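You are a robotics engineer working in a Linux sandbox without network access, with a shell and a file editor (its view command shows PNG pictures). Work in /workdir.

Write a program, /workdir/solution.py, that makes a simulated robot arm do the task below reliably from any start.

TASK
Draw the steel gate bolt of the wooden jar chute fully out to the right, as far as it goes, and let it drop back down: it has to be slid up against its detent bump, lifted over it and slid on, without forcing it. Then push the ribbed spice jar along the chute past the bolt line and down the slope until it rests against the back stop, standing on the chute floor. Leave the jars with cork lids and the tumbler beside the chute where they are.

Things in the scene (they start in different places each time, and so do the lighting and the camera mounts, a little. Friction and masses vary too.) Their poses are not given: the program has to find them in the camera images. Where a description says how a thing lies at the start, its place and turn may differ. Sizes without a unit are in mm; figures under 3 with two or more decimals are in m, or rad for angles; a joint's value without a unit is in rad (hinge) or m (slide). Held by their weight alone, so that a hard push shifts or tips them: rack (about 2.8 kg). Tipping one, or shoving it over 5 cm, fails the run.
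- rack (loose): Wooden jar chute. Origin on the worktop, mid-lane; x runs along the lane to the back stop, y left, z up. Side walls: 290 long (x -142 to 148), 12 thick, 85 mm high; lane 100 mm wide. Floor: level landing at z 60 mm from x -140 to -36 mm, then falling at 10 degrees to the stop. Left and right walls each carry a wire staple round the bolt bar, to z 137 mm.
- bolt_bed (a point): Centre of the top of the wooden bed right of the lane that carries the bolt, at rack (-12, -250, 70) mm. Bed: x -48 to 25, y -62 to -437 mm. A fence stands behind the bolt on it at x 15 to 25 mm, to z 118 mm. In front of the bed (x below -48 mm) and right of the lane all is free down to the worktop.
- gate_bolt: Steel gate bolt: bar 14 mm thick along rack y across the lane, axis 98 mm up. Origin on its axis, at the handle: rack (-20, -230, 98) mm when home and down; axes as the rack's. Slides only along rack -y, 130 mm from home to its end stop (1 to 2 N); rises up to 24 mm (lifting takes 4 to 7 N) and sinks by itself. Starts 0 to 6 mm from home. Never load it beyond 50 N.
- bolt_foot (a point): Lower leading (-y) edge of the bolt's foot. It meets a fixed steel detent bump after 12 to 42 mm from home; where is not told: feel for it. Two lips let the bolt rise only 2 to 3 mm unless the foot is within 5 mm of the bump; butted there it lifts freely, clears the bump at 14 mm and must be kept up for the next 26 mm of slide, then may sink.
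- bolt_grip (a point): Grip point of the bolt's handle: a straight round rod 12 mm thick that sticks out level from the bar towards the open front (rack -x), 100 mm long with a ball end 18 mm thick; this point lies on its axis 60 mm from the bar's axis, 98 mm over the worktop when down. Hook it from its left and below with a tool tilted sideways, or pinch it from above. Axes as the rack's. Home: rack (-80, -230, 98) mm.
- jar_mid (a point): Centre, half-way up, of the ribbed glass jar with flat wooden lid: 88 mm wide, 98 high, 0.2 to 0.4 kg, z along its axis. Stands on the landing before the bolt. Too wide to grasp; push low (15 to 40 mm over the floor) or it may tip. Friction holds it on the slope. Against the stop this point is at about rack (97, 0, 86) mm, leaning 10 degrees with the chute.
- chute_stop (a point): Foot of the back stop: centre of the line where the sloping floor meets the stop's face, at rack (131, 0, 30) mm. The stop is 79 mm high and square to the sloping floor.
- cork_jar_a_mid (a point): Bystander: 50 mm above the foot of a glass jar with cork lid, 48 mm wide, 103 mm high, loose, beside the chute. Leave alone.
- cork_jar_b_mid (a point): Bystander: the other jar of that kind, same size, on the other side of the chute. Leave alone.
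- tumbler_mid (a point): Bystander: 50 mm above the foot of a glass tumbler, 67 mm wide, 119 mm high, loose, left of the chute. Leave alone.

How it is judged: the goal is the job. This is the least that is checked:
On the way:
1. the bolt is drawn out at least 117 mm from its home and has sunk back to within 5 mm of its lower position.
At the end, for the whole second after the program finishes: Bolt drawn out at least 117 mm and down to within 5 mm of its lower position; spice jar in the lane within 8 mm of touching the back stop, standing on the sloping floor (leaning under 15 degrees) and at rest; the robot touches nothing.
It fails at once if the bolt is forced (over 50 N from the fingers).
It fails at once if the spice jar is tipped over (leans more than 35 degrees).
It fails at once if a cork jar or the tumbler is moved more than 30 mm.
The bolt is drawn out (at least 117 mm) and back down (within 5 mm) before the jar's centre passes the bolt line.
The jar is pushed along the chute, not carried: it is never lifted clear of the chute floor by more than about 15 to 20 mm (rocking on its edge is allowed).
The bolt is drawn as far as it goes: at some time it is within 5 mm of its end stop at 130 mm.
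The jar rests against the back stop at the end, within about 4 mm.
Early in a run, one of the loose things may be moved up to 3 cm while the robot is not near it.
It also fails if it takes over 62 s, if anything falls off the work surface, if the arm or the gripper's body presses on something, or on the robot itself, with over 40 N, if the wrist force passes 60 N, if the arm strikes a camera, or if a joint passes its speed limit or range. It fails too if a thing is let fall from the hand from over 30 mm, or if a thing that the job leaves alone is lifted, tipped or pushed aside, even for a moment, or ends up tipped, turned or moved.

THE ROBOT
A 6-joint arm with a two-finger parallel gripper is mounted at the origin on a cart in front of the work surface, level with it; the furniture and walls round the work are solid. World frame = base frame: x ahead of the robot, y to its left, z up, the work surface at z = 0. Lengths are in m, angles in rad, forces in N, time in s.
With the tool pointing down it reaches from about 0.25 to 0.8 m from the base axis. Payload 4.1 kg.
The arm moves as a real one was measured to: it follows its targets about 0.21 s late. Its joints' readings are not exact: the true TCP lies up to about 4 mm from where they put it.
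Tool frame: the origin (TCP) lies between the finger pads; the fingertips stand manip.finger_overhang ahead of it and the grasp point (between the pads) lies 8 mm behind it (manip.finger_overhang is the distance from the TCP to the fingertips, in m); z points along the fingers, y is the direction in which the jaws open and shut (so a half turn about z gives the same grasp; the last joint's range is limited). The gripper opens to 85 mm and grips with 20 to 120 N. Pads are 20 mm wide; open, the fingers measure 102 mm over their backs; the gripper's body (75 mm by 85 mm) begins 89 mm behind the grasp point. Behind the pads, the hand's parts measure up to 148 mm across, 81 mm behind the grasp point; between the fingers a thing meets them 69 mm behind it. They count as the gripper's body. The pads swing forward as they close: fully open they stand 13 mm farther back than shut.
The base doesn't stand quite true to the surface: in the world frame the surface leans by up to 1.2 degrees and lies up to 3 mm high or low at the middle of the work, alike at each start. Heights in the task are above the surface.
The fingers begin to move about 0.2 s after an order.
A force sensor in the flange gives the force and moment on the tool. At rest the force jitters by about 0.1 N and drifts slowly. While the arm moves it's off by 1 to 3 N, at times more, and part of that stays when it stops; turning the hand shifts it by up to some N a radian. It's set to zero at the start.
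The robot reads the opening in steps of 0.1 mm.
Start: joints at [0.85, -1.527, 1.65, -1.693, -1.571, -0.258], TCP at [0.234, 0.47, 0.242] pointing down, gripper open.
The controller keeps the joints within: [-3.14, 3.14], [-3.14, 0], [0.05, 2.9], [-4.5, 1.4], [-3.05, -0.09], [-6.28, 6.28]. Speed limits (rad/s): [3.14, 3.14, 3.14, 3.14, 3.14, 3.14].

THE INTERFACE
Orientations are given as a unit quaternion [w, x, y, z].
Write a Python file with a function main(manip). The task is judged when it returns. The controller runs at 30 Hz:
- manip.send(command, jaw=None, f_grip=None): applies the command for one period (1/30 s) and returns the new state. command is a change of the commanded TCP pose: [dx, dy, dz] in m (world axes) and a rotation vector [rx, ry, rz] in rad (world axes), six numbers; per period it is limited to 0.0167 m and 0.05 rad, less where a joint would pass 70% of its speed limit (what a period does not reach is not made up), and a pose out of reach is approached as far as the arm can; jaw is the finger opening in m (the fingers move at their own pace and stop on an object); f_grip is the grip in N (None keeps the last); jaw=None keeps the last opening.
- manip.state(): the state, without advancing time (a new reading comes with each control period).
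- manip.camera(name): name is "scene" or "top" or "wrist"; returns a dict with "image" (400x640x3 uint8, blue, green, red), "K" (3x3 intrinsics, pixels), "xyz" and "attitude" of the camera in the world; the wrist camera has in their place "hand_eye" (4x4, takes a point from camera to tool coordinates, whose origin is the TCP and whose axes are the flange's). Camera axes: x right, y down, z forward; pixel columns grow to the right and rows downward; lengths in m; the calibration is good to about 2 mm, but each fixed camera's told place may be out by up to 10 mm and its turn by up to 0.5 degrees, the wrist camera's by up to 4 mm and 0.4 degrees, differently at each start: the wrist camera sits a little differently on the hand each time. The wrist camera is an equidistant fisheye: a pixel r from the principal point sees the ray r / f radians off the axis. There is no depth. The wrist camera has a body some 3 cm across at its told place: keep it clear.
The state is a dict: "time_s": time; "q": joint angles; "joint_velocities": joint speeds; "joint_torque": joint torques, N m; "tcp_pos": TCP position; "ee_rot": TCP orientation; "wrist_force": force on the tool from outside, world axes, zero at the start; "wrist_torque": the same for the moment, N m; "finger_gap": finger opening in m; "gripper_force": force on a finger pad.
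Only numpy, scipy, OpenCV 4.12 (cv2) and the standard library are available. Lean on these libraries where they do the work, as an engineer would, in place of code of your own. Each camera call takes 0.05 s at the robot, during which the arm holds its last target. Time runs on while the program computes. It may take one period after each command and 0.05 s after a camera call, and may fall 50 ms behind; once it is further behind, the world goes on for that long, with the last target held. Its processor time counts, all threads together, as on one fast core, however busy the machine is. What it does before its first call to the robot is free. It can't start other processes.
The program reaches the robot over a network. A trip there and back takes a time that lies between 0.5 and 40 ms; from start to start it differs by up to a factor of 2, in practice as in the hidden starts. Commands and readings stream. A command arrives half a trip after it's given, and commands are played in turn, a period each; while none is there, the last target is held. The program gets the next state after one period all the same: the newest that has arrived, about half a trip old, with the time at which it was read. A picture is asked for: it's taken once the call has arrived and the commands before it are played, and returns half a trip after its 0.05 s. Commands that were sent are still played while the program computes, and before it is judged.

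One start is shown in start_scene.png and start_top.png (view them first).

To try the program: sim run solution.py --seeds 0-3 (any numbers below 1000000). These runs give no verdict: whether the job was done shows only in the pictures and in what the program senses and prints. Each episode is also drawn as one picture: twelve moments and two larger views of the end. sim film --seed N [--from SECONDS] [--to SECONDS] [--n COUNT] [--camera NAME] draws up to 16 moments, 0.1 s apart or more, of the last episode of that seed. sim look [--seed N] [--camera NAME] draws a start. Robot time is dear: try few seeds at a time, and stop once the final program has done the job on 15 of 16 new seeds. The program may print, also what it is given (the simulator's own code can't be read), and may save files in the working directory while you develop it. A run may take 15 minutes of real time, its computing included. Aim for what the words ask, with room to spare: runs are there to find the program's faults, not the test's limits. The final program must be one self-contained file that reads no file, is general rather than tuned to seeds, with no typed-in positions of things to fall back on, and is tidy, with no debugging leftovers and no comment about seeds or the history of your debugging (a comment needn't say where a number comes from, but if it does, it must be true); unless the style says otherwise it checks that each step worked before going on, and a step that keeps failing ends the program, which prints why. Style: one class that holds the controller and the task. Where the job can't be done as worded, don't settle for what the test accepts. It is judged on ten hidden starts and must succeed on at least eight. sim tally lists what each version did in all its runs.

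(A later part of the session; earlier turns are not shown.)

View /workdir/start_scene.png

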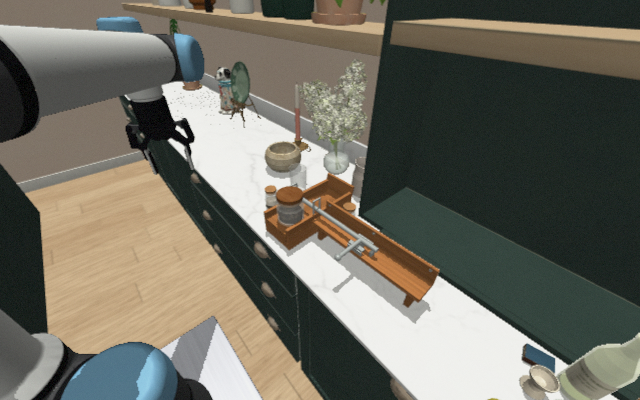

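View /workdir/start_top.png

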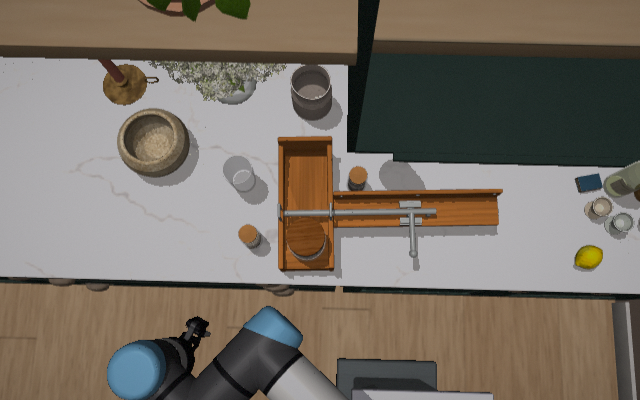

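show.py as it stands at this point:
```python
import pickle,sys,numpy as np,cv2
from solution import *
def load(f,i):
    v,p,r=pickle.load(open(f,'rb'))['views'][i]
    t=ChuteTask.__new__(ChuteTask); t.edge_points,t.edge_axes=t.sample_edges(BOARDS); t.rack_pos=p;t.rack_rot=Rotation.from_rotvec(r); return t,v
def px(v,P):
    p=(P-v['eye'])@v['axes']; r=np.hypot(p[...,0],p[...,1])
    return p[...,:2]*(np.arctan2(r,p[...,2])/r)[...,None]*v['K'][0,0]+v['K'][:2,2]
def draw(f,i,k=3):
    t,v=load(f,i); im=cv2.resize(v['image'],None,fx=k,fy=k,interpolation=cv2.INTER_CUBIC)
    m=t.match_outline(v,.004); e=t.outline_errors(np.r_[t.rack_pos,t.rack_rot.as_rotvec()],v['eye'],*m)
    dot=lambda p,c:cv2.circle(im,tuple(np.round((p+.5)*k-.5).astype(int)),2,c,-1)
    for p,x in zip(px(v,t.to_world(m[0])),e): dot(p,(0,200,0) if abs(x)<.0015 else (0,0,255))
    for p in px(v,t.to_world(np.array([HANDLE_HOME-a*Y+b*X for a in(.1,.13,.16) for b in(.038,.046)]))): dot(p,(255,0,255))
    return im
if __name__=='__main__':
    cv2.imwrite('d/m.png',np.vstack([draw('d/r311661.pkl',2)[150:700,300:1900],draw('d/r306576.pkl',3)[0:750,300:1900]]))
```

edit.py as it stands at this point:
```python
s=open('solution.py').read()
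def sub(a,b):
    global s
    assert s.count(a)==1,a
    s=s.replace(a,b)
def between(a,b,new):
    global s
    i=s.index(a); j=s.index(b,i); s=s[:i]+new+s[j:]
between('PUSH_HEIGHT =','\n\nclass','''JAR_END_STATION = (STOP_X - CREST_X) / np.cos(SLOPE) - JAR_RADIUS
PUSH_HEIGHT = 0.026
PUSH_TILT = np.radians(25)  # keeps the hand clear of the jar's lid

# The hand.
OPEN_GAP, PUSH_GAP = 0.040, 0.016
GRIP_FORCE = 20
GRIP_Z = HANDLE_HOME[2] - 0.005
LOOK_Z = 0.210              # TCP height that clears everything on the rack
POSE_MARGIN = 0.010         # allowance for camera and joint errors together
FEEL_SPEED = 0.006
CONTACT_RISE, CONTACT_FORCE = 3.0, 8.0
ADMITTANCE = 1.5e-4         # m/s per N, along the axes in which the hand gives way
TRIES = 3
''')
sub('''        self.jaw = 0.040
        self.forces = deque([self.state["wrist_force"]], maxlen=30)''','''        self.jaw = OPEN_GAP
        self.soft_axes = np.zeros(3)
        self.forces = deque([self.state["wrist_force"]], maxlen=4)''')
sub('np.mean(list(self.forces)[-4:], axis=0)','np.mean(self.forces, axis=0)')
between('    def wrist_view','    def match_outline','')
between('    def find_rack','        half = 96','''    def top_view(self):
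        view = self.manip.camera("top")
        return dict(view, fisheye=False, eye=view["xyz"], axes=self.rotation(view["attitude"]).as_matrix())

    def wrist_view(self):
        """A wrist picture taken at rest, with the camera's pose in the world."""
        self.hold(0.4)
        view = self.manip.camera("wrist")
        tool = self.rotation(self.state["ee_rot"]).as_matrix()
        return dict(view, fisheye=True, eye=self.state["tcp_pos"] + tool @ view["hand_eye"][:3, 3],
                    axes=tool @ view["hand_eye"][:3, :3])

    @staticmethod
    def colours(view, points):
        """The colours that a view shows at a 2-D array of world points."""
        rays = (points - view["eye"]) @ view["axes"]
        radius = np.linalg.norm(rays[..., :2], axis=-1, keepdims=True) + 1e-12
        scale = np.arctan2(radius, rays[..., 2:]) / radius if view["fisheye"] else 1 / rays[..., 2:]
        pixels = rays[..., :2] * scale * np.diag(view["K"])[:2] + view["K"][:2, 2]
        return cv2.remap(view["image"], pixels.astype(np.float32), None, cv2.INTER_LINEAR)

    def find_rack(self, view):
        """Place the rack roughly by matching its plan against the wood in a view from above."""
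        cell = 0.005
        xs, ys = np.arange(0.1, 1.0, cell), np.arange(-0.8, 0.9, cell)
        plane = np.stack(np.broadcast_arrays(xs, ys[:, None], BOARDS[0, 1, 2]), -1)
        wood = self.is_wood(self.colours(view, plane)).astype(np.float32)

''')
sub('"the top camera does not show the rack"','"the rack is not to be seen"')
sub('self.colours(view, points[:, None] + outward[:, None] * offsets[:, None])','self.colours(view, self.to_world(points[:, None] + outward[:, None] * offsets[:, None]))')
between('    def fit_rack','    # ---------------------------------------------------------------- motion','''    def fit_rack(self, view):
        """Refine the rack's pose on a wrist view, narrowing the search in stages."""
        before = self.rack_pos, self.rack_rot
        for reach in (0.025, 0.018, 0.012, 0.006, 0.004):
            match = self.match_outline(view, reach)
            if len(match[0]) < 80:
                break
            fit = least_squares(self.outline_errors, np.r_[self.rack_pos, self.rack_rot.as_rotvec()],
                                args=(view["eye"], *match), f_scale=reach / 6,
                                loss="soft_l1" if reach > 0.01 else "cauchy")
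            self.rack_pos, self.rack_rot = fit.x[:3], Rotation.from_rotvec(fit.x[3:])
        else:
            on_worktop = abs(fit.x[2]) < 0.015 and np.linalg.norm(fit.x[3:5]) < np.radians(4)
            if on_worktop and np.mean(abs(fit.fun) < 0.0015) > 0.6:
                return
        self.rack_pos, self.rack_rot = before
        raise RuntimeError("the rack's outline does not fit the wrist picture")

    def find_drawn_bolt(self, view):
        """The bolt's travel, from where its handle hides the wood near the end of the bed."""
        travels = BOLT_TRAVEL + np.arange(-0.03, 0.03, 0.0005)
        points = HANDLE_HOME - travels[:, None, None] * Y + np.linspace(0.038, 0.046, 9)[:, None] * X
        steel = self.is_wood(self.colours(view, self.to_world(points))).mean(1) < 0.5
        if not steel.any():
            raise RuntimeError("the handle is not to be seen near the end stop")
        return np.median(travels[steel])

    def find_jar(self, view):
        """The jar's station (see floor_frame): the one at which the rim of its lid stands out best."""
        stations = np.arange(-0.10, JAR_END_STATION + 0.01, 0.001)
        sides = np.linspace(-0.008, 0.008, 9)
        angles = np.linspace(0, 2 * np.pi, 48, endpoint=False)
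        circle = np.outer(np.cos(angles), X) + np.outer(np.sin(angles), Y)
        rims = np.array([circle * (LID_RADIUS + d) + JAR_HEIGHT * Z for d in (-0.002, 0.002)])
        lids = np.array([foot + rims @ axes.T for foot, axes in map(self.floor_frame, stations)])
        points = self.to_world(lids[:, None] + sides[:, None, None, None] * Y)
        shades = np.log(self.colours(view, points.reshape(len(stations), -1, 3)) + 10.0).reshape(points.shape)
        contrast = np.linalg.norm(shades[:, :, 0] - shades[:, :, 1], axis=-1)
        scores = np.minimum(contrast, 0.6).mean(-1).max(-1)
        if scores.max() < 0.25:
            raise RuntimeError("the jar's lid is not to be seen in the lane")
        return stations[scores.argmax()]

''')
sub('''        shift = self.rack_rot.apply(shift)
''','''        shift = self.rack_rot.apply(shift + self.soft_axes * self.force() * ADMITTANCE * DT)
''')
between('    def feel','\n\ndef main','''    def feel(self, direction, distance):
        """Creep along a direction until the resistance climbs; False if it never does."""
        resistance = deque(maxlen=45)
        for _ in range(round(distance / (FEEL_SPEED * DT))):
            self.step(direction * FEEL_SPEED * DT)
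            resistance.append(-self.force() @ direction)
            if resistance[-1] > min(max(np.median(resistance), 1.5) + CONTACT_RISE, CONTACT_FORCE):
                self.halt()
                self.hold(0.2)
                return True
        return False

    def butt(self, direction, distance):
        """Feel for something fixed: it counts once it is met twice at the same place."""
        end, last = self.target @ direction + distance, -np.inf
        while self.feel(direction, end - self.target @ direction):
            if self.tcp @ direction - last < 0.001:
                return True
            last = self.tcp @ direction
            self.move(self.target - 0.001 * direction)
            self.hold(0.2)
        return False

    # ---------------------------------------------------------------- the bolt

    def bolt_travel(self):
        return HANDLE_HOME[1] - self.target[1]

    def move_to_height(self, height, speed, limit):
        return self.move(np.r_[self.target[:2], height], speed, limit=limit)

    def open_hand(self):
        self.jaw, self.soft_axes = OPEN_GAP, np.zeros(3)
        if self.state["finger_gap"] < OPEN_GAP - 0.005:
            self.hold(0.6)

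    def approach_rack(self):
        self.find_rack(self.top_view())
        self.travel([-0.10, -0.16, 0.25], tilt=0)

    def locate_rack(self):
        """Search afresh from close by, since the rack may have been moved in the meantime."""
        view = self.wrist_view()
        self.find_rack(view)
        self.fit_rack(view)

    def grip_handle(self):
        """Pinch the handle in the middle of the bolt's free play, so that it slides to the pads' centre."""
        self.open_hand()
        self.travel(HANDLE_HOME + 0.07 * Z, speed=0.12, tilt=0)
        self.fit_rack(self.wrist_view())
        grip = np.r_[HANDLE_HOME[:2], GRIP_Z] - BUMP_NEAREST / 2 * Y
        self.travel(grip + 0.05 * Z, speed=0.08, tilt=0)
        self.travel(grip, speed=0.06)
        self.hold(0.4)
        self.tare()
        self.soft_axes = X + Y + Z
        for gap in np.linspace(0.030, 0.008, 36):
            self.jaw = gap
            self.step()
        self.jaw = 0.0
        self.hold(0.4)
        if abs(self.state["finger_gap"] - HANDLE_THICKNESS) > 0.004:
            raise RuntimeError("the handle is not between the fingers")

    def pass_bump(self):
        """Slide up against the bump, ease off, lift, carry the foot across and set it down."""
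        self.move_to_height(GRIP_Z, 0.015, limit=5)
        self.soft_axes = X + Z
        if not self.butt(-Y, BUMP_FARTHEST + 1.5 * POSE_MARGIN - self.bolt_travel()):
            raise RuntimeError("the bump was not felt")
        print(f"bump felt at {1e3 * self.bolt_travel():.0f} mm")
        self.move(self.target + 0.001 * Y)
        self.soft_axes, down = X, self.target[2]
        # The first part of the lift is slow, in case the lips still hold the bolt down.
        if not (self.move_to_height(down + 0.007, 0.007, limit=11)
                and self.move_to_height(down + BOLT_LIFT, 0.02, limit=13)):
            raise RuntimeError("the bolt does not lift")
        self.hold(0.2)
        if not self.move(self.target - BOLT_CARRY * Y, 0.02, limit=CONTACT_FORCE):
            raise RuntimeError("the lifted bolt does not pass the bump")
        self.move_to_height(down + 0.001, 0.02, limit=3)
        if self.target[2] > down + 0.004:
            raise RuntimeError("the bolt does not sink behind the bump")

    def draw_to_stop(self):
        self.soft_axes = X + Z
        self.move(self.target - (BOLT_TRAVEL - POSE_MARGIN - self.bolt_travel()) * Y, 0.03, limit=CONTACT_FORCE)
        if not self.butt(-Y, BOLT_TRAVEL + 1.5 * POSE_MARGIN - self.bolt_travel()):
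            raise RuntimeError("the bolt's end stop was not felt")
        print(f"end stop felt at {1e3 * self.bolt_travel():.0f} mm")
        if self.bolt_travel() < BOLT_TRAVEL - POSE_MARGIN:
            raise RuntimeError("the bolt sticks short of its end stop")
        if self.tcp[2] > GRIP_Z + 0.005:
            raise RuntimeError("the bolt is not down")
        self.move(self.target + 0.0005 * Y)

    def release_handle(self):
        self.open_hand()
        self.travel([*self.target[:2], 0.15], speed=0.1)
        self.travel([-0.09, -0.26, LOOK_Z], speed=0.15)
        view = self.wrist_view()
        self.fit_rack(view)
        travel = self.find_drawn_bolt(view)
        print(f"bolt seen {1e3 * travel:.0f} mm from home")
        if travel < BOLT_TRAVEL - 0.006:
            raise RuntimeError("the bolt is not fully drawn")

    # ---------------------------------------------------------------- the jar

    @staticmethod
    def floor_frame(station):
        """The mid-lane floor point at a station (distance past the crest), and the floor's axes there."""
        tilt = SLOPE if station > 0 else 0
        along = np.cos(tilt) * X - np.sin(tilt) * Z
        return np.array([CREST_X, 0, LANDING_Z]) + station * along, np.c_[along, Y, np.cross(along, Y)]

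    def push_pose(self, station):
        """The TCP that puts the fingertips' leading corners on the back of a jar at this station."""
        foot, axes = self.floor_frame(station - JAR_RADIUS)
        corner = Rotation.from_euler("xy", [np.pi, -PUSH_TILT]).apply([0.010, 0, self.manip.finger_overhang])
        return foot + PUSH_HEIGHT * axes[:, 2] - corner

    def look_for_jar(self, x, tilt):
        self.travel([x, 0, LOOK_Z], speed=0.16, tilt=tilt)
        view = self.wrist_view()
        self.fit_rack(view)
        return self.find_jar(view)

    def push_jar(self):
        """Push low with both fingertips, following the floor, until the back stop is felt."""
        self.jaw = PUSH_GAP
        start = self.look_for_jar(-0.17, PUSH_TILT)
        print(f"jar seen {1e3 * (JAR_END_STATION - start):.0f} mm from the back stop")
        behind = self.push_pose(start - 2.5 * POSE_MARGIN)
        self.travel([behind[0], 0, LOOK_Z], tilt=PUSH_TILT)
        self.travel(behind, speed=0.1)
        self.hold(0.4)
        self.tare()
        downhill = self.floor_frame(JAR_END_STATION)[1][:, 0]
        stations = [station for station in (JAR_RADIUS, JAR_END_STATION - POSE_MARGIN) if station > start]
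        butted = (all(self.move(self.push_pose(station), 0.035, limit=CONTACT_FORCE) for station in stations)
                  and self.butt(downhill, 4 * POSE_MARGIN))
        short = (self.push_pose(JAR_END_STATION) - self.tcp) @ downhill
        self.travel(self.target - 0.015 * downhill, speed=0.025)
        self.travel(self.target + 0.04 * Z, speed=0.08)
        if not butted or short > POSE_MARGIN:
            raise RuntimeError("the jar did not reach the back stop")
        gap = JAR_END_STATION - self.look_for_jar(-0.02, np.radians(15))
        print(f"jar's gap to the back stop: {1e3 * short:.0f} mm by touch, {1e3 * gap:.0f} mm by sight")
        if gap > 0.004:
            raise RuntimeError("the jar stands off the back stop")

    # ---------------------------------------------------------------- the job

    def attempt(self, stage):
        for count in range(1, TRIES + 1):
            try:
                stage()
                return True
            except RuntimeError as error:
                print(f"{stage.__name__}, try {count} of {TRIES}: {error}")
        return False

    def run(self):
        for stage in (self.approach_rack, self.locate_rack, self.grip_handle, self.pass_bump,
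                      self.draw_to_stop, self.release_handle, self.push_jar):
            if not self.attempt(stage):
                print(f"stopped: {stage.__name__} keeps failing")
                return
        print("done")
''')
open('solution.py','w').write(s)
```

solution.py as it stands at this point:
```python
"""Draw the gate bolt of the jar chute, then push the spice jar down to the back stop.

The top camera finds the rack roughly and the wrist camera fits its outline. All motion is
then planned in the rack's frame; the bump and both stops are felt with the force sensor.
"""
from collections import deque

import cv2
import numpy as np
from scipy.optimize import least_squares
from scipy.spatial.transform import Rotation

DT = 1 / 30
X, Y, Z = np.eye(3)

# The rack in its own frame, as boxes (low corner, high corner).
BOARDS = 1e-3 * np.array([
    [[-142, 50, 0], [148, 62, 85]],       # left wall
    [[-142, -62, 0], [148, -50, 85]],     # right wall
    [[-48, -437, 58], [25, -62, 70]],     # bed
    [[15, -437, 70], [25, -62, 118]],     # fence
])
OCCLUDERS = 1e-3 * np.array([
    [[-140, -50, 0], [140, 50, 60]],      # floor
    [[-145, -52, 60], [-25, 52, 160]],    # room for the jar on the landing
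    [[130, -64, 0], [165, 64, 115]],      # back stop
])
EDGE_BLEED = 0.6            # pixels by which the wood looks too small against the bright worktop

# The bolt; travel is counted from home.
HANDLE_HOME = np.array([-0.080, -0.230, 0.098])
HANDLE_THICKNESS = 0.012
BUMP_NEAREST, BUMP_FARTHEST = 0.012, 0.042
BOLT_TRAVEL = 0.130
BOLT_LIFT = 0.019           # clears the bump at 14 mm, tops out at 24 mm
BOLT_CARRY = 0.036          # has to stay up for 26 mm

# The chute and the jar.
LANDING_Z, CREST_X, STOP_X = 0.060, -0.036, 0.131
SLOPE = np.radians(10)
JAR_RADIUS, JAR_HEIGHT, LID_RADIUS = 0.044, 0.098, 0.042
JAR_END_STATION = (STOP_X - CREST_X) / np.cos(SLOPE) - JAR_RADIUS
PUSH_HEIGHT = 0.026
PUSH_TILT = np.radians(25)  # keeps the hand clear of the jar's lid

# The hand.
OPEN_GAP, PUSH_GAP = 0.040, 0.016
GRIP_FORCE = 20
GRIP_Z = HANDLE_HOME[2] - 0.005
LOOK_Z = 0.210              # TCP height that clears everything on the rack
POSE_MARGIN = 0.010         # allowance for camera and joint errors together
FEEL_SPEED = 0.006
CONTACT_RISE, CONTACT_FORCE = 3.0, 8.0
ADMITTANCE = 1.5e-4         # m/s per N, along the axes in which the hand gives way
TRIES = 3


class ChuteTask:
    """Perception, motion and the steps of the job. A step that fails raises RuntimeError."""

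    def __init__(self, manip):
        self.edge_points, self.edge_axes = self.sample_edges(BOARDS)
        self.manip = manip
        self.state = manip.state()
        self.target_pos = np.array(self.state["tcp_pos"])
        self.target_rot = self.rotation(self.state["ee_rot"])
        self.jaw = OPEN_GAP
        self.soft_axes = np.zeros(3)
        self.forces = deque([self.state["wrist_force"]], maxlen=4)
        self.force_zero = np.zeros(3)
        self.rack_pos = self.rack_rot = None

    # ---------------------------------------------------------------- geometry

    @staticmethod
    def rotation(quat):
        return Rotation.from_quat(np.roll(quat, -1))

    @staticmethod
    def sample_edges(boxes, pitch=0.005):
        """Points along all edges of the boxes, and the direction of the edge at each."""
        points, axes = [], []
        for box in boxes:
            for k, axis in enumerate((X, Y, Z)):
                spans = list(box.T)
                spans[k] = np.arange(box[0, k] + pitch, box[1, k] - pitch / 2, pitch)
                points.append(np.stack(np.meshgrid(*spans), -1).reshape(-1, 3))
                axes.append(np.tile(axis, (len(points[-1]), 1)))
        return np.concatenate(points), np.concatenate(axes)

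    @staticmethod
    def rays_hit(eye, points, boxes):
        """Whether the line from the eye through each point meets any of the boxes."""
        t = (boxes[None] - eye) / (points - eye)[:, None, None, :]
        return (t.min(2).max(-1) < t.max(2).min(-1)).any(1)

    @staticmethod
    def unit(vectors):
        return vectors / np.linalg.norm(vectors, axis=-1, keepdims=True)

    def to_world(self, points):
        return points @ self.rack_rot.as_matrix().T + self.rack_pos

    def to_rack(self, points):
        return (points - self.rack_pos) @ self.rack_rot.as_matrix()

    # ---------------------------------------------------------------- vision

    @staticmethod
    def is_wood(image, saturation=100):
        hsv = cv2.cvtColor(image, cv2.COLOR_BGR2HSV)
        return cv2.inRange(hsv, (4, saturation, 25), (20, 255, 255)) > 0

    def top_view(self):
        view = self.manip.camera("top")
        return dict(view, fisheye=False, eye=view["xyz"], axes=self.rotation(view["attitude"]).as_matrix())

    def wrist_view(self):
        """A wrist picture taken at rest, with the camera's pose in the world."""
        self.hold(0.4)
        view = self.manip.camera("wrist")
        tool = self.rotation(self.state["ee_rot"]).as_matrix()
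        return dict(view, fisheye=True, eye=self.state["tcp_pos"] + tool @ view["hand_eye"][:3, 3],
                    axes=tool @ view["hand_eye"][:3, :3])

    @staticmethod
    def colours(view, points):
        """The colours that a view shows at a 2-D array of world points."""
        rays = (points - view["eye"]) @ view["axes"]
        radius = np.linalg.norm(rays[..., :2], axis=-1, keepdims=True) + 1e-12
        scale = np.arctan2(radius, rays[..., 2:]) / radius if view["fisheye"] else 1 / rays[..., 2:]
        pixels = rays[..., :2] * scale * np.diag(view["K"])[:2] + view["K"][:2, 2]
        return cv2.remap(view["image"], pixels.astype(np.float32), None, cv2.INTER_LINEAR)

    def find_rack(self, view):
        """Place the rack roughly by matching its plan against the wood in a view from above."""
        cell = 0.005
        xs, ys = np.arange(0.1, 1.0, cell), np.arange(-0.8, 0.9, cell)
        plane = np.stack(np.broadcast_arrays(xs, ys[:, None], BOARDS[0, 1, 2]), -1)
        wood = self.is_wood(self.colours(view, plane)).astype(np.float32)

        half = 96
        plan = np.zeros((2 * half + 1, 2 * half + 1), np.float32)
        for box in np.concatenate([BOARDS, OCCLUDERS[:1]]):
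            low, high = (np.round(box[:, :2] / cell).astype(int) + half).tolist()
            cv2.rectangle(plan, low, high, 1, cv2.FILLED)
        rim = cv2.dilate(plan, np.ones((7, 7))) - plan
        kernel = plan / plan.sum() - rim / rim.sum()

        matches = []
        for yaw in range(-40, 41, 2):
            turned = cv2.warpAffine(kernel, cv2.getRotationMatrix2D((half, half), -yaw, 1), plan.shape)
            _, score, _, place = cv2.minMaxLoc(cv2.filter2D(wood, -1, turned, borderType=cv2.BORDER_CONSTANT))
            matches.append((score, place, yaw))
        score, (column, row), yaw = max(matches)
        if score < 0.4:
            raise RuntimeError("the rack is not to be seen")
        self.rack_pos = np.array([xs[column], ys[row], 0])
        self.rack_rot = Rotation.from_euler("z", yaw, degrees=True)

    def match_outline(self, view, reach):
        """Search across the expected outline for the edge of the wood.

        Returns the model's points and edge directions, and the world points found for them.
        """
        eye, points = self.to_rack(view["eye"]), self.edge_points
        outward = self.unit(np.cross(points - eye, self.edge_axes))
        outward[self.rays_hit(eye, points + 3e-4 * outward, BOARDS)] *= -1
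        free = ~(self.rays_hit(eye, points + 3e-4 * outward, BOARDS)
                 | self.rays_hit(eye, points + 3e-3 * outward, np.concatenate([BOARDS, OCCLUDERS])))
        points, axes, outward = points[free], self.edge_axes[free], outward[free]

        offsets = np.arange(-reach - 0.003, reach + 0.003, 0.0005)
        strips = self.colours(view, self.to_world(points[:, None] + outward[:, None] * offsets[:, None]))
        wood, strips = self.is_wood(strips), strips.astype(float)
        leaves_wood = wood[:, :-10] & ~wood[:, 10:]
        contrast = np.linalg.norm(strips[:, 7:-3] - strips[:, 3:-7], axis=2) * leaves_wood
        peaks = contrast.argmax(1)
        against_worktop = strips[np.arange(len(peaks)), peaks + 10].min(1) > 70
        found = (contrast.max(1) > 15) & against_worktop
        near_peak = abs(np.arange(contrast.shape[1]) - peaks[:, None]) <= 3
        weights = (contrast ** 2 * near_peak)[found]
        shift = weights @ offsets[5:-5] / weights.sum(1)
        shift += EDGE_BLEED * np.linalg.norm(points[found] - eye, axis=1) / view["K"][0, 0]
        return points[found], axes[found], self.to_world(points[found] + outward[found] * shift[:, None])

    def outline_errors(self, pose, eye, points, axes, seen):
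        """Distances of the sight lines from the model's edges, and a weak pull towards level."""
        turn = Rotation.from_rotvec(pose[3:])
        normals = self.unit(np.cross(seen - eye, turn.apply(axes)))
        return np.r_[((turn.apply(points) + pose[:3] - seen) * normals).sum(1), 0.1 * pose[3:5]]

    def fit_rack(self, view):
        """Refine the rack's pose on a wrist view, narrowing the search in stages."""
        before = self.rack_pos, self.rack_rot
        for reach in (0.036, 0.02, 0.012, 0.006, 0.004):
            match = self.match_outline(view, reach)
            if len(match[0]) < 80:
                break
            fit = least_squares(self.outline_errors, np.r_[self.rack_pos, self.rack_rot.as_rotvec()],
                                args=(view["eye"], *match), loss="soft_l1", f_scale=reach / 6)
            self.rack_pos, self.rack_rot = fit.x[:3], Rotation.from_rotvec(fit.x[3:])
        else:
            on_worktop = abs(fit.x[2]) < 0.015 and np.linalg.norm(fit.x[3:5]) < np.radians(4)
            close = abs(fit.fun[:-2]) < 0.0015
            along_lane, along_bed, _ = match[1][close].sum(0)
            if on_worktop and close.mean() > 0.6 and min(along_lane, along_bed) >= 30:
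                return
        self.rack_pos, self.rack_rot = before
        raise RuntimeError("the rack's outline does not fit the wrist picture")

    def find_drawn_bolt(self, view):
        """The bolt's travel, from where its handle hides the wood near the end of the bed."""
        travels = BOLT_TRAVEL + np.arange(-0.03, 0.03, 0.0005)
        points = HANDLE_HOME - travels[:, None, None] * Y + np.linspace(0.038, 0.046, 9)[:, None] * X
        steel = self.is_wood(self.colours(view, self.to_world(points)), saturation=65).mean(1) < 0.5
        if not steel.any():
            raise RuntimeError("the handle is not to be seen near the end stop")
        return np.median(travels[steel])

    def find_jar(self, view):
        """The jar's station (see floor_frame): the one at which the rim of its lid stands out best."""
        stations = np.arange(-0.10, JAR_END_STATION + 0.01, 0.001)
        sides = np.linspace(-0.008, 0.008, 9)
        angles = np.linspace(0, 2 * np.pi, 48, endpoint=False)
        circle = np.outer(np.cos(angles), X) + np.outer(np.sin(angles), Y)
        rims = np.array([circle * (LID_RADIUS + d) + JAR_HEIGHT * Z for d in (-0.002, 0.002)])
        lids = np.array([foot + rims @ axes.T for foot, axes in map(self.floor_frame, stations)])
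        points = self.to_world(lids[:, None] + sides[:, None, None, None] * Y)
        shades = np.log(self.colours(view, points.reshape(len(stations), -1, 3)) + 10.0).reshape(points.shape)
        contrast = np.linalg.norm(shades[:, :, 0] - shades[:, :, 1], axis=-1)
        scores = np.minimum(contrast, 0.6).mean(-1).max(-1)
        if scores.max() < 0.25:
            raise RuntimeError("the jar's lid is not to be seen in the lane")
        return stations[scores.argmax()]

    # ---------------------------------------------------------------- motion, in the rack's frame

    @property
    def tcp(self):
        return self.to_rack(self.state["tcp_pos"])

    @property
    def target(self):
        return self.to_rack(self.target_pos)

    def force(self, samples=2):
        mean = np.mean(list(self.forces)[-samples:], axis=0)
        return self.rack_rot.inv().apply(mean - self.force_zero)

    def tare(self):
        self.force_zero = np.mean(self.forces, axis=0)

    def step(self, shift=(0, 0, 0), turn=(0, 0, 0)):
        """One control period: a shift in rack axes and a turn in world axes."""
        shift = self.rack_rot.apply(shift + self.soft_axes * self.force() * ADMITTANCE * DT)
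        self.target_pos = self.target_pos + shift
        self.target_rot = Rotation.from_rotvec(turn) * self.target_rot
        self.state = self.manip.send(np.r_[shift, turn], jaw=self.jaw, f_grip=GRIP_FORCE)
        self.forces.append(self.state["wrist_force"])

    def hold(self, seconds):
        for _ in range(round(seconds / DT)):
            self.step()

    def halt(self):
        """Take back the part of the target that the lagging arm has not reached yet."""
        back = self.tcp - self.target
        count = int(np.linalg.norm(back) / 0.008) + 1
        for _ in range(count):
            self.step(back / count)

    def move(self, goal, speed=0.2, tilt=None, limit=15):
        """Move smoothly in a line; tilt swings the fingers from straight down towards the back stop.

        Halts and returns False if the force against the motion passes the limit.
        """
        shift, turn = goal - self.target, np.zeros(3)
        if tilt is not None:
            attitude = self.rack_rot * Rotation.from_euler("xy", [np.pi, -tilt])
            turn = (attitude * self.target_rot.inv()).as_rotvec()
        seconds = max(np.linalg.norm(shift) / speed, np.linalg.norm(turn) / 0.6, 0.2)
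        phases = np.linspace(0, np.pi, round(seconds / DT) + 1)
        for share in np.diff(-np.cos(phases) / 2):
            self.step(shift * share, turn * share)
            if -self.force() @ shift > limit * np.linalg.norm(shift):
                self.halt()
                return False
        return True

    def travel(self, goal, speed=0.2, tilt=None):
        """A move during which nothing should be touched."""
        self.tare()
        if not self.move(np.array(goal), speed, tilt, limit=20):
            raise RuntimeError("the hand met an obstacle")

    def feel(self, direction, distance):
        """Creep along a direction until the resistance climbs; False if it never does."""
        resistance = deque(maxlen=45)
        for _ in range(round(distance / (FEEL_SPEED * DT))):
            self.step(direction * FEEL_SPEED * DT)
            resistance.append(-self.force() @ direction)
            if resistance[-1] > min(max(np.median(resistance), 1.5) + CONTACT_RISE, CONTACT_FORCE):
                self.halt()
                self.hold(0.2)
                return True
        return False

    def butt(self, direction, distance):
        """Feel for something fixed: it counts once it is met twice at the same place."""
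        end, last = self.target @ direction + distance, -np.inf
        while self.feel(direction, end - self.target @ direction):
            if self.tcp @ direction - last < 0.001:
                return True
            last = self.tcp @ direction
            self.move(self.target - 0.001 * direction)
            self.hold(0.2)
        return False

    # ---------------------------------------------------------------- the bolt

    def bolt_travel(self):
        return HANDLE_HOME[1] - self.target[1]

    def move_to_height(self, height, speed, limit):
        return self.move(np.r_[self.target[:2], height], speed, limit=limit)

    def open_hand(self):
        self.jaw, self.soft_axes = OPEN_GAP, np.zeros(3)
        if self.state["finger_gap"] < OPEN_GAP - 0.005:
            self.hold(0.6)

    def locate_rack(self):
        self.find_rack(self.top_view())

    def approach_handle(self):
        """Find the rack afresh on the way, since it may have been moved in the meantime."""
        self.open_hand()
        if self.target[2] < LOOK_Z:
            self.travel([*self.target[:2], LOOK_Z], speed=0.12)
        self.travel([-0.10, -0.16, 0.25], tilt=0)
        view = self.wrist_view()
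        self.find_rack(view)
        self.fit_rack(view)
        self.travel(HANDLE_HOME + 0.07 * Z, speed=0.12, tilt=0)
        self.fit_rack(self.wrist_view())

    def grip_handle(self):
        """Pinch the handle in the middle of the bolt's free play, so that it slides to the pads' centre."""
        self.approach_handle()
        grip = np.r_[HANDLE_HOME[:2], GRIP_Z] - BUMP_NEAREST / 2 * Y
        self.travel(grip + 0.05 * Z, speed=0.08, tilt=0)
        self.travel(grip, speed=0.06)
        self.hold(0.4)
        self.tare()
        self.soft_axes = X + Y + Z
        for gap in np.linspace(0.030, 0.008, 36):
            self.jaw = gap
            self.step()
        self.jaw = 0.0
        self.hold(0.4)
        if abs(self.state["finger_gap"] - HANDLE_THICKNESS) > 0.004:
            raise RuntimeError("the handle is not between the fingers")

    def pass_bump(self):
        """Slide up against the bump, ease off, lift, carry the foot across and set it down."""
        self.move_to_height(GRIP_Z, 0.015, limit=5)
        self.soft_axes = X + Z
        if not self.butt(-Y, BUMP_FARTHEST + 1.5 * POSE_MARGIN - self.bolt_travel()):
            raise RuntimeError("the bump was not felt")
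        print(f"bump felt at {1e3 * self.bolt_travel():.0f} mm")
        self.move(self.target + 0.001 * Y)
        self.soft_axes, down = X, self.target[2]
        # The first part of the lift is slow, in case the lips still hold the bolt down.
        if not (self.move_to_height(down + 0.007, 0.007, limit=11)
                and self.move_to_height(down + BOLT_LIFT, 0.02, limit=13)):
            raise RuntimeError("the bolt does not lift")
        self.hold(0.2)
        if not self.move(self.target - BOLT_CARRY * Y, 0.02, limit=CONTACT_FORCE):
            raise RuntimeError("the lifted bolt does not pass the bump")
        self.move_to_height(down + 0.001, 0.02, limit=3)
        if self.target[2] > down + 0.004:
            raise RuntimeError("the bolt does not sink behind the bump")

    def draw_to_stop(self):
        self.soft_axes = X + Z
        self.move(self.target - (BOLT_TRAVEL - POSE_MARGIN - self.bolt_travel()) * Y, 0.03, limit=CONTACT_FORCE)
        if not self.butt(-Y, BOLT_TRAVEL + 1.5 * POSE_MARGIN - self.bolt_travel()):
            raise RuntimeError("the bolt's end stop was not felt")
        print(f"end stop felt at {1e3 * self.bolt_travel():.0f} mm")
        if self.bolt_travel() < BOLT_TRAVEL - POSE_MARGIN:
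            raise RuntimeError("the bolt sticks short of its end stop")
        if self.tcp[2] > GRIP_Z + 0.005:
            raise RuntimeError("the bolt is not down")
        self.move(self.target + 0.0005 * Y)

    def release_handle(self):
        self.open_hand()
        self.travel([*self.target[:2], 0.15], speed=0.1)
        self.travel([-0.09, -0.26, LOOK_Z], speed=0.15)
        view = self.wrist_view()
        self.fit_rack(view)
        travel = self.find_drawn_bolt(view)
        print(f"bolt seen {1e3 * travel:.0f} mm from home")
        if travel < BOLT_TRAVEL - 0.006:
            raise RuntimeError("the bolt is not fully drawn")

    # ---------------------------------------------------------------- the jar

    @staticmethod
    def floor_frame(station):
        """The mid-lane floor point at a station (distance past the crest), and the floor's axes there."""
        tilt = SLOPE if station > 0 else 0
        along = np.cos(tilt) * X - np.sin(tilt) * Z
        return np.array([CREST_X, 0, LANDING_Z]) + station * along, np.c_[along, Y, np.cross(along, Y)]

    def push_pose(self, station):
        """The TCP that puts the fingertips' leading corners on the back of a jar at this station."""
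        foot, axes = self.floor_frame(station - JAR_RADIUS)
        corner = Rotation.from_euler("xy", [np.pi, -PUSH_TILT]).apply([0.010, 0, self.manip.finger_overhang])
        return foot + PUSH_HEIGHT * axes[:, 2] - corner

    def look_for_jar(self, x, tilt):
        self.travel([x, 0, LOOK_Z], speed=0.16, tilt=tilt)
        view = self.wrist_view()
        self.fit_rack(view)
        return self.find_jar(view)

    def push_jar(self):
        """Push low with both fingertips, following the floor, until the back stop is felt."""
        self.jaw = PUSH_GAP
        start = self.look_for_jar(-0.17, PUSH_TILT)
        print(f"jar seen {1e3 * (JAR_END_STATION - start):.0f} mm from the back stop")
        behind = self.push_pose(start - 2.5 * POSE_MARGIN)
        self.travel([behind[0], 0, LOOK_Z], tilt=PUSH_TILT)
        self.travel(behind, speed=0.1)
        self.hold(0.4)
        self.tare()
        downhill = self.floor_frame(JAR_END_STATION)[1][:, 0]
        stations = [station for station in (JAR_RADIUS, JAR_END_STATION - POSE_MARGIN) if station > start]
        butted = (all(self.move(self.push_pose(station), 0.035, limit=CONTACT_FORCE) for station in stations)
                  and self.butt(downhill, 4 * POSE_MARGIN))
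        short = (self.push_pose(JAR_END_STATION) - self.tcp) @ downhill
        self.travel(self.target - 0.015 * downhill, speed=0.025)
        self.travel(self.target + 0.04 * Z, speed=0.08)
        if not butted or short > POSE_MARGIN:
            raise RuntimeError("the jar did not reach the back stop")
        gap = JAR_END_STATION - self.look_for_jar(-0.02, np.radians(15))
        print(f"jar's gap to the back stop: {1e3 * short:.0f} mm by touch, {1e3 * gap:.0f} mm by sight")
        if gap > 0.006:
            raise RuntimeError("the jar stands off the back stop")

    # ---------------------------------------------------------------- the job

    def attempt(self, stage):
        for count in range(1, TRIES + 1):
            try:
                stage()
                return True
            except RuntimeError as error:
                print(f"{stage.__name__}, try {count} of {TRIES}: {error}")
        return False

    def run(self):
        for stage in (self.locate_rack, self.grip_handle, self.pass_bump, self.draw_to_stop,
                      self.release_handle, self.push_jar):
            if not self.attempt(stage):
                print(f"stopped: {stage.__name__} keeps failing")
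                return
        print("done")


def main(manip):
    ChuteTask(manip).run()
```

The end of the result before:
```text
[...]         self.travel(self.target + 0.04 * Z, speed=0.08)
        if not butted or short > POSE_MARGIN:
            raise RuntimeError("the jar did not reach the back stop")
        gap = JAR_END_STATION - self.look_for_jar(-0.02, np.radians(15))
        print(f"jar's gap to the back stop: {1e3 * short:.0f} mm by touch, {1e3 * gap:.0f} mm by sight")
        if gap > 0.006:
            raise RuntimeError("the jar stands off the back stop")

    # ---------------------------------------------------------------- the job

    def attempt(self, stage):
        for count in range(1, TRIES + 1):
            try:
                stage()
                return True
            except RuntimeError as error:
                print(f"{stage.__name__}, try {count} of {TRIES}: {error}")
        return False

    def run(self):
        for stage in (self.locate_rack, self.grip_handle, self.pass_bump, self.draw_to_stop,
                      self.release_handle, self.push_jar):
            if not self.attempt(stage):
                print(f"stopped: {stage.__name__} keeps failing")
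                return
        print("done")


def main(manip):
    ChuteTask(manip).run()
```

```bash
cd /workdir; cat > edit5.py <<'E'
exec(open('edit.py').read().split("between('PUSH_HEIGHT")[0])
sub('0.044, 0.098, 0.042','0.044, 0.098, 0.0405')
sub('for d in (-0.002, 0.002)','for d in (-0.0015, 0.0015)')
sub('if gap > 0.006:','if gap > 0.004:')
sub('BOLT_TRAVEL - 0.006:','BOLT_TRAVEL - 0.003:')
sub('TRIES = 3\n','TRIES = 3\nLAST_RETRY_TIME = 48        # s; a later retry could overrun the time allowed\n')
sub('''{TRIES}: {error}")
''','''{TRIES}: {error}")
            if self.state["time_s"] > LAST_RETRY_TIME:
                break
''')
sub('''    def force(self, samples=2):
        mean = np.mean(list(self.forces)[-samples:], axis=0)''','''    def force(self):
        mean = (self.forces[-1] + self.forces[-2]) / 2''')
sub('deque([self.state["wrist_force"]], maxlen=4)','deque([self.state["wrist_force"]] * 4, maxlen=4)')
open('solution.py','w').write(s)
E
python3 edit5.py; cat > off2.py <<'E'
import show,glob,numpy as np
src=open('solution.py').read().replace('        if scores.max() < 0.25:','        self.sc=(scores.max(),scores[abs(stations-stations[scores.argmax()])>.015].max())\n        if 0:').replace('        if score < 0.4:','        self.sc=score\n        if 0:')
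g={};exec(src,g);show.ChuteTask=g['ChuteTask']
import pickle
for f in sorted(glob.glob('d/r*.pkl')):
    o=pickle.load(open(f,'rb'))
    if len(o['views'])<5: continue
    out=[]
    for i in (3,4):
        t,v=show.load(f,i); t.fit_rack(v); out+=[round(1e3*(g['JAR_END_STATION']-t.find_jar(v)),1),np.round(t.sc,2)]
    cnt=[]
    for i in range(5):
        t,v=show.load(f,i); t.fit_rack(v); cnt.append(t.match_outline(v,.004)[1].sum(0)[:2])
    t,v=show.load(f,0); t.find_rack(v); a=t.sc; c=o['top']; t.find_rack(dict(c,fisheye=False,eye=c['xyz'],axes=t.rotation(c['attitude']).as_matrix()))
    print(f,*out,'rack',round(a,2),round(t.sc,2),np.min(cnt,0))
E
python3 off2.py
```

```text
d/r284976.pkl 174.6 [0.43 0.38] -1.4 [0.54 0.42] rack 0.6 0.71 [ 62. 112.]
d/r290946.pkl 171.6 [0.5  0.38] 0.6 [0.52 0.38] rack 0.58 0.7 [ 62. 113.]
d/r295987.pkl 178.6 [0.52 0.36] 0.6 [0.54 0.4 ] rack 0.58 0.69 [ 62. 113.]
d/r306576.pkl 169.6 [0.39 0.32] 0.6 [0.47 0.39] rack 0.61 0.72 [61. 64.]
d/r306915.pkl 179.6 [0.42 0.39] -1.4 [0.51 0.41] rack 0.58 0.74 [ 62. 113.]
d/r309643.pkl 170.6 [0.46 0.36] -0.4 [0.55 0.37] rack 0.59 0.74 [ 62. 113.]
d/r311661.pkl 173.6 [0.47 0.37] -0.4 [0.49 0.4 ] rack 0.57 0.7 [ 62. 114.]
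```

```bash
cd /workdir; cat > edit6.py <<'E'
exec(open('edit.py').read().split("between('PUSH_HEIGHT")[0])
between('    def find_jar','        return stations[','''    def find_jar(self, view):
        """The jar's station (see floor_frame): where a lid's rim stands out, with glass below it."""
        stations = np.arange(-0.10, JAR_END_STATION + 0.01, 0.001)
        frames = [self.floor_frame(station) for station in stations]
        angles = np.linspace(0, 2 * np.pi, 48, endpoint=False)
        circle = np.outer(np.cos(angles), X) + np.outer(np.sin(angles), Y)

        rims = np.array([circle * (LID_RADIUS + d) + JAR_HEIGHT * Z for d in (-0.0015, 0.0015)])
        rims = rims + np.linspace(-0.008, 0.008, 9)[:, None, None, None] * Y
        points = self.to_world(np.array([foot + rims @ axes.T for foot, axes in frames]))
        shades = np.log(self.colours(view, points.reshape(len(frames), -1, 3)) + 10.0).reshape(points.shape)
        contrast = np.linalg.norm(shades[:, :, 0] - shades[:, :, 1], axis=-1)

        back = circle[circle[:, 0] < -0.9] * LID_RADIUS
        wall = np.concatenate([back + height * Z for height in np.linspace(0.010, 0.070, 13)])
        points = self.to_world(np.array([foot + wall @ axes.T for foot, axes in frames]))
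        glass = 1 - self.is_wood(self.colours(view, points)).mean(1)

        scores = np.minimum(contrast, 0.6).mean(-1).max(-1) * glass
        if scores.max() < 0.15:
            raise RuntimeError("the jar is not to be seen in the lane")
''')
open('solution.py','w').write(s)
E
python3 edit6.py; sed -i 's/< 0.25:/< 0.15:/' off2.py; python3 off2.py
```

```text
d/r284976.pkl 174.6 [0.43 0.38] -1.4 [0.54 0.24] rack 0.6 0.71 [ 62. 112.]
d/r290946.pkl 171.6 [0.5  0.38] 0.6 [0.52 0.27] rack 0.58 0.7 [ 62. 113.]
d/r295987.pkl 178.6 [0.52 0.36] -0.4 [0.54 0.23] rack 0.58 0.69 [ 62. 113.]
d/r306576.pkl 169.6 [0.39 0.32] 0.6 [0.47 0.19] rack 0.61 0.72 [61. 64.]
d/r306915.pkl 179.6 [0.42 0.39] -1.4 [0.51 0.21] rack 0.58 0.74 [ 62. 113.]
d/r309643.pkl 170.6 [0.46 0.36] -0.4 [0.55 0.23] rack 0.59 0.74 [ 62. 113.]
d/r311661.pkl 173.6 [0.47 0.37] -0.4 [0.49 0.23] rack 0.57 0.7 [ 62. 114.]
```

```bash
cd /workdir; sed -i 's/scores\[abs(stations-stations\[scores.argmax()\])>.015\].max())/scores[stations-stations[scores.argmax()]>.015].max(initial=0),scores[stations-stations[scores.argmax()]<-.015].max(),scores[stations-stations[scores.argmax()]<-.03].max())/' off2.py; python3 off2.py
```

```text
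d/r284976.pkl 174.6 [0.43 0.02 0.38 0.38] -1.4 [0.54 0.   0.24 0.24] rack 0.6 0.71 [ 62. 112.]
d/r290946.pkl 171.6 [0.5  0.02 0.38 0.38] 0.6 [0.52 0.   0.27 0.27] rack 0.58 0.7 [ 62. 113.]
d/r295987.pkl 178.6 [0.52 0.02 0.36 0.36] -0.4 [0.54 0.   0.23 0.23] rack 0.58 0.69 [ 62. 113.]
d/r306576.pkl 169.6 [0.39 0.03 0.32 0.32] 0.6 [0.47 0.   0.19 0.19] rack 0.61 0.72 [61. 64.]
d/r306915.pkl 179.6 [0.42 0.   0.39 0.39] -1.4 [0.51 0.   0.21 0.21] rack 0.58 0.74 [ 62. 113.]
d/r309643.pkl 170.6 [0.46 0.05 0.36 0.36] -0.4 [0.55 0.   0.23 0.23] rack 0.59 0.74 [ 62. 113.]
d/r311661.pkl 173.6 [0.47 0.03 0.37 0.37] -0.4 [0.49 0.   0.23 0.23] rack 0.57 0.7 [ 62. 114.]
```

```bash
cd /workdir; cat > edit7.py <<'E'
exec(open('edit.py').read().split("between('PUSH_HEIGHT")[0])
between('        shades = np.log(self.colours','        back = circle','''        colours = self.colours(view, points.reshape(len(frames), -1, 3))
        shades = np.log(colours + 10.0).reshape(points.shape)
        wood = self.is_wood(colours, saturation=65).reshape(points.shape[:-1])
        contrast = np.linalg.norm(shades[:, :, 0] - shades[:, :, 1], axis=-1) * wood[:, :, 0]

''')
sub("where a lid's rim stands out, with glass below it","where a wooden rim stands out, with glass below it")
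open('solution.py','w').write(s)
E
python3 edit7.py; python3 off2.py && sim run solution.py --seeds 100-103
```

```text
d/r284976.pkl 174.6 [0.43 0.02 0.3  0.3 ] -1.4 [0.54 0.   0.11 0.11] rack 0.6 0.71 [ 62. 112.]
d/r290946.pkl 171.6 [0.5  0.02 0.3  0.3 ] 0.6 [0.52 0.   0.1  0.1 ] rack 0.58 0.7 [ 62. 113.]
d/r295987.pkl 178.6 [0.52 0.02 0.32 0.31] -0.4 [0.54 0.   0.1  0.1 ] rack 0.58 0.69 [ 62. 113.]
d/r306576.pkl 169.6 [0.39 0.03 0.3  0.3 ] 0.6 [0.47 0.   0.08 0.08] rack 0.61 0.72 [61. 64.]
d/r306915.pkl 179.6 [0.42 0.   0.32 0.3 ] -1.4 [0.51 0.   0.13 0.13] rack 0.58 0.74 [ 62. 113.]
d/r309643.pkl 170.6 [0.46 0.05 0.32 0.32] -0.4 [0.55 0.   0.1  0.1 ] rack 0.59 0.74 [ 62. 113.]
d/r311661.pkl 173.6 [0.47 0.03 0.32 0.32] -0.4 [0.49 0.   0.1  0.1 ] rack 0.57 0.7 [ 62. 114.]
seed 100: ran (57.31 s, 0.39 s of it while the program computed)
  peaks (forces smoothed over 0.04 s; joint_speed as a share of its limit): {'wrist_N': 8.97, 'joint_speed': 0.33}
  printed:
    bump felt at 43 mm
    end stop felt at 132 mm
    bolt seen 132 mm from home
    jar seen 170 mm from the back stop
    push_jar, try 1 of 3: the rack's outline does not fit the wrist picture
    jar seen 1 mm from the back stop
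    push_jar, try 2 of 3: the rack's outline does not fit the wrist picture
    stopped: push_jar keeps failing
seed 101: ran (42.06 s, 0.42 s of it while the program computed)
  peaks (forces smoothed over 0.04 s; joint_speed as a share of its limit): {'wrist_N': 9.57, 'joint_speed': 0.34}
  printed:
    bump felt at 22 mm
    end stop felt at 132 mm
    bolt seen 133 mm from home
    jar seen 169 mm from the back stop
    jar's gap to the back stop: -6 mm by touch, -0 mm by sight
    done
seed 102: ran (42.94 s, 0.53 s of it while the program computed)
  peaks (forces smoothed over 0.04 s; joint_speed as a share of its limit): {'wrist_N': 7.41, 'joint_speed': 0.34}
  printed:
    bump felt at 34 mm
    end stop felt at 132 mm
    bolt seen 131 mm from home
    jar seen 170 mm from the back stop
    jar's gap to the back stop: -1 mm by touch, -1 mm by sight
    done
seed 103: ran (31.57 s, 0.37 s of it while the program computed)
  peaks (forces smoothed over 0.04 s; joint_speed as a share of its limit): {'wrist_N': 7.92, 'joint_speed': 0.22}
  printed:
    bump felt at 37 mm
    end stop felt at 130 mm
    bolt seen 132 mm from home
    push_jar, try 1 of 3: the rack's outline does not fit the wrist picture
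    push_jar, try 2 of 3: the rack's outline does not fit the wrist picture
    push_jar, try 3 of 3: the rack's outline does not fit the wrist picture
    stopped: push_jar keeps failing
seed 100 drawn, picture: /workdir/pics/film_15_100.png
seed 101 drawn, picture: /workdir/pics/film_15_101.png
seed 102 drawn, picture: /workdir/pics/film_15_102.png
seed 103 drawn, picture: /workdir/pics/film_15_103.png
4 run
```

```bash
cd /workdir; cat solution.py tail.txt | sed 's/^TRIES = 3/TRIES = 1/' > dev.py; sim run dev.py --seeds 100; sim run dev.py --seeds 103; cat > off3.py <<'E'
from show import *
import glob,os
np.set_printoptions(suppress=True,precision=2,linewidth=170)
I=[]
for f in sorted(glob.glob('d/r*.pkl'),key=os.path.getmtime)[-2:]:
    t,v=load(f,-1); k=2; im=cv2.resize(v['image'],None,fx=k,fy=k,interpolation=cv2.INTER_CUBIC); print(f)
    for reach in (0.036, 0.02, 0.012, 0.006, 0.004):
        m=t.match_outline(v,reach)
        if reach>.03:
            for a,b in zip(px(v,t.to_world(m[0])),px(v,m[2])):
                cv2.circle(im,tuple((a*k).astype(int)),1,(255,0,0),-1);cv2.circle(im,tuple((b*k).astype(int)),1,(0,255,0),-1)
        fit=least_squares(t.outline_errors,np.r_[t.rack_pos,t.rack_rot.as_rotvec()],args=(v['eye'],*m),loss='soft_l1',f_scale=reach/6)
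        t.rack_pos,t.rack_rot=fit.x[:3],Rotation.from_rotvec(fit.x[3:]); print(reach,fit.x[:3]*1e3,np.degrees(fit.x[3:]),m[1].sum(0),np.mean(abs(fit.fun)<.0015))
    I.append(im[:600])
cv2.imwrite('d/m.png',np.vstack(I))
E
python3 off3.py
```

View /workdir/d/m.png

```text
seed 100: stopped at 0.47 s: the program stopped with an error, or used up its computing time (0.47 s, 0.17 s of it while the program computed)
  peaks (forces smoothed over 0.04 s; joint_speed as a share of its limit): {'wrist_N': 0.03, 'joint_speed': 0.0}
  printed:
    Traceback (most recent call last):
      File "/workdir/dev.py", line 504, in main
        try: d.run()
             ~~~~~^^
      File "/workdir/dev.py", line 479, in run
        if not self.attempt(stage):
               ~~~~~~~~~~~~^^^^^^^
      File "/workdir/dev.py", line 468, in attempt
        stage()
        ~~~~~^^
      File "/workdir/dev.py", line 360, in grip_handle
        self.approach_handle()
        ~~~~~~~~~~~~~~~~~~~~^^
      File "/workdir/dev.py", line 351, in approach_handle
        self.travel([-0.10, -0.16, 0.25], tilt=0)
        ~~~~~~~~~~~^^^^^^^^^^^^^^^^^^^^^^^^^^^^^^
      File "/workdir/dev.py", line 304, in travel
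        if not self.move(np.array(goal), speed, tilt, limit=20):
               ~~~~~~~~~^^^^^^^^^^^^^^^^^^^^^^^^^^^^^^^^^^^^^^^
      File "/workdir/dev.py", line 295, in move
        self.step(shift * share, turn * share)
        ~~~~~~~~~^^^^^^^^^^^^^^^^^^^^^^^^^^^^^
      File "/workdir/dev.py", line 493, in step
        if self.rack_rot is not None: self.log.append(np.r_[s['time_s'],self.tcp,self.target,self.force(1),s['finger_gap'],s['gripper_force'],s['wrist_torque']])
                                                                                             ~~~~~~~~~~^^^
    TypeError: ChuteTask.force() takes 1 positional argument but 2 were given
    d/r277696.pkl
1 run
seed 103: stopped at 0.46 s: the program stopped with an error, or used up its computing time (0.46 s, 0.17 s of it while the program computed)
  peaks (forces smoothed over 0.04 s; joint_speed as a share of its limit): {'wrist_N': 0.03, 'joint_speed': 0.0}
  printed:
    Traceback (most recent call last):
      File "/workdir/dev.py", line 504, in main
        try: d.run()
             ~~~~~^^
      File "/workdir/dev.py", line 479, in run
        if not self.attempt(stage):
               ~~~~~~~~~~~~^^^^^^^
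      File "/workdir/dev.py", line 468, in attempt
        stage()
        ~~~~~^^
      File "/workdir/dev.py", line 360, in grip_handle
        self.approach_handle()
        ~~~~~~~~~~~~~~~~~~~~^^
      File "/workdir/dev.py", line 351, in approach_handle
        self.travel([-0.10, -0.16, 0.25], tilt=0)
        ~~~~~~~~~~~^^^^^^^^^^^^^^^^^^^^^^^^^^^^^^
      File "/workdir/dev.py", line 304, in travel
        if not self.move(np.array(goal), speed, tilt, limit=20):
               ~~~~~~~~~^^^^^^^^^^^^^^^^^^^^^^^^^^^^^^^^^^^^^^^
      File "/workdir/dev.py", line 295, in move
        self.step(shift * share, turn * share)
        ~~~~~~~~~^^^^^^^^^^^^^^^^^^^^^^^^^^^^^
      File "/workdir/dev.py", line 493, in step
        if self.rack_rot is not None: self.log.append(np.r_[s['time_s'],self.tcp,self.target,self.force(1),s['finger_gap'],s['gripper_force'],s['wrist_torque']])
                                                                                             ~~~~~~~~~~^^^
    TypeError: ChuteTask.force() takes 1 positional argument but 2 were given
    d/r293509.pkl
1 run
Traceback (most recent call last):
  File "/workdir/off3.py", line 6, in <module>
    t,v=load(f,-1); k=2; im=cv2.resize(v['image'],None,fx=k,fy=k,interpolation=cv2.INTER_CUBIC); print(f)
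        ~~~~^^^^^^
  File "/workdir/show.py", line 4, in load
    v,p,r=pickle.load(open(f,'rb'))['views'][i]
          ~~~~~~~~~~~~~~~~~~~~~~~~~~~~~~~~~~^^^
IndexError: list index out of range
```

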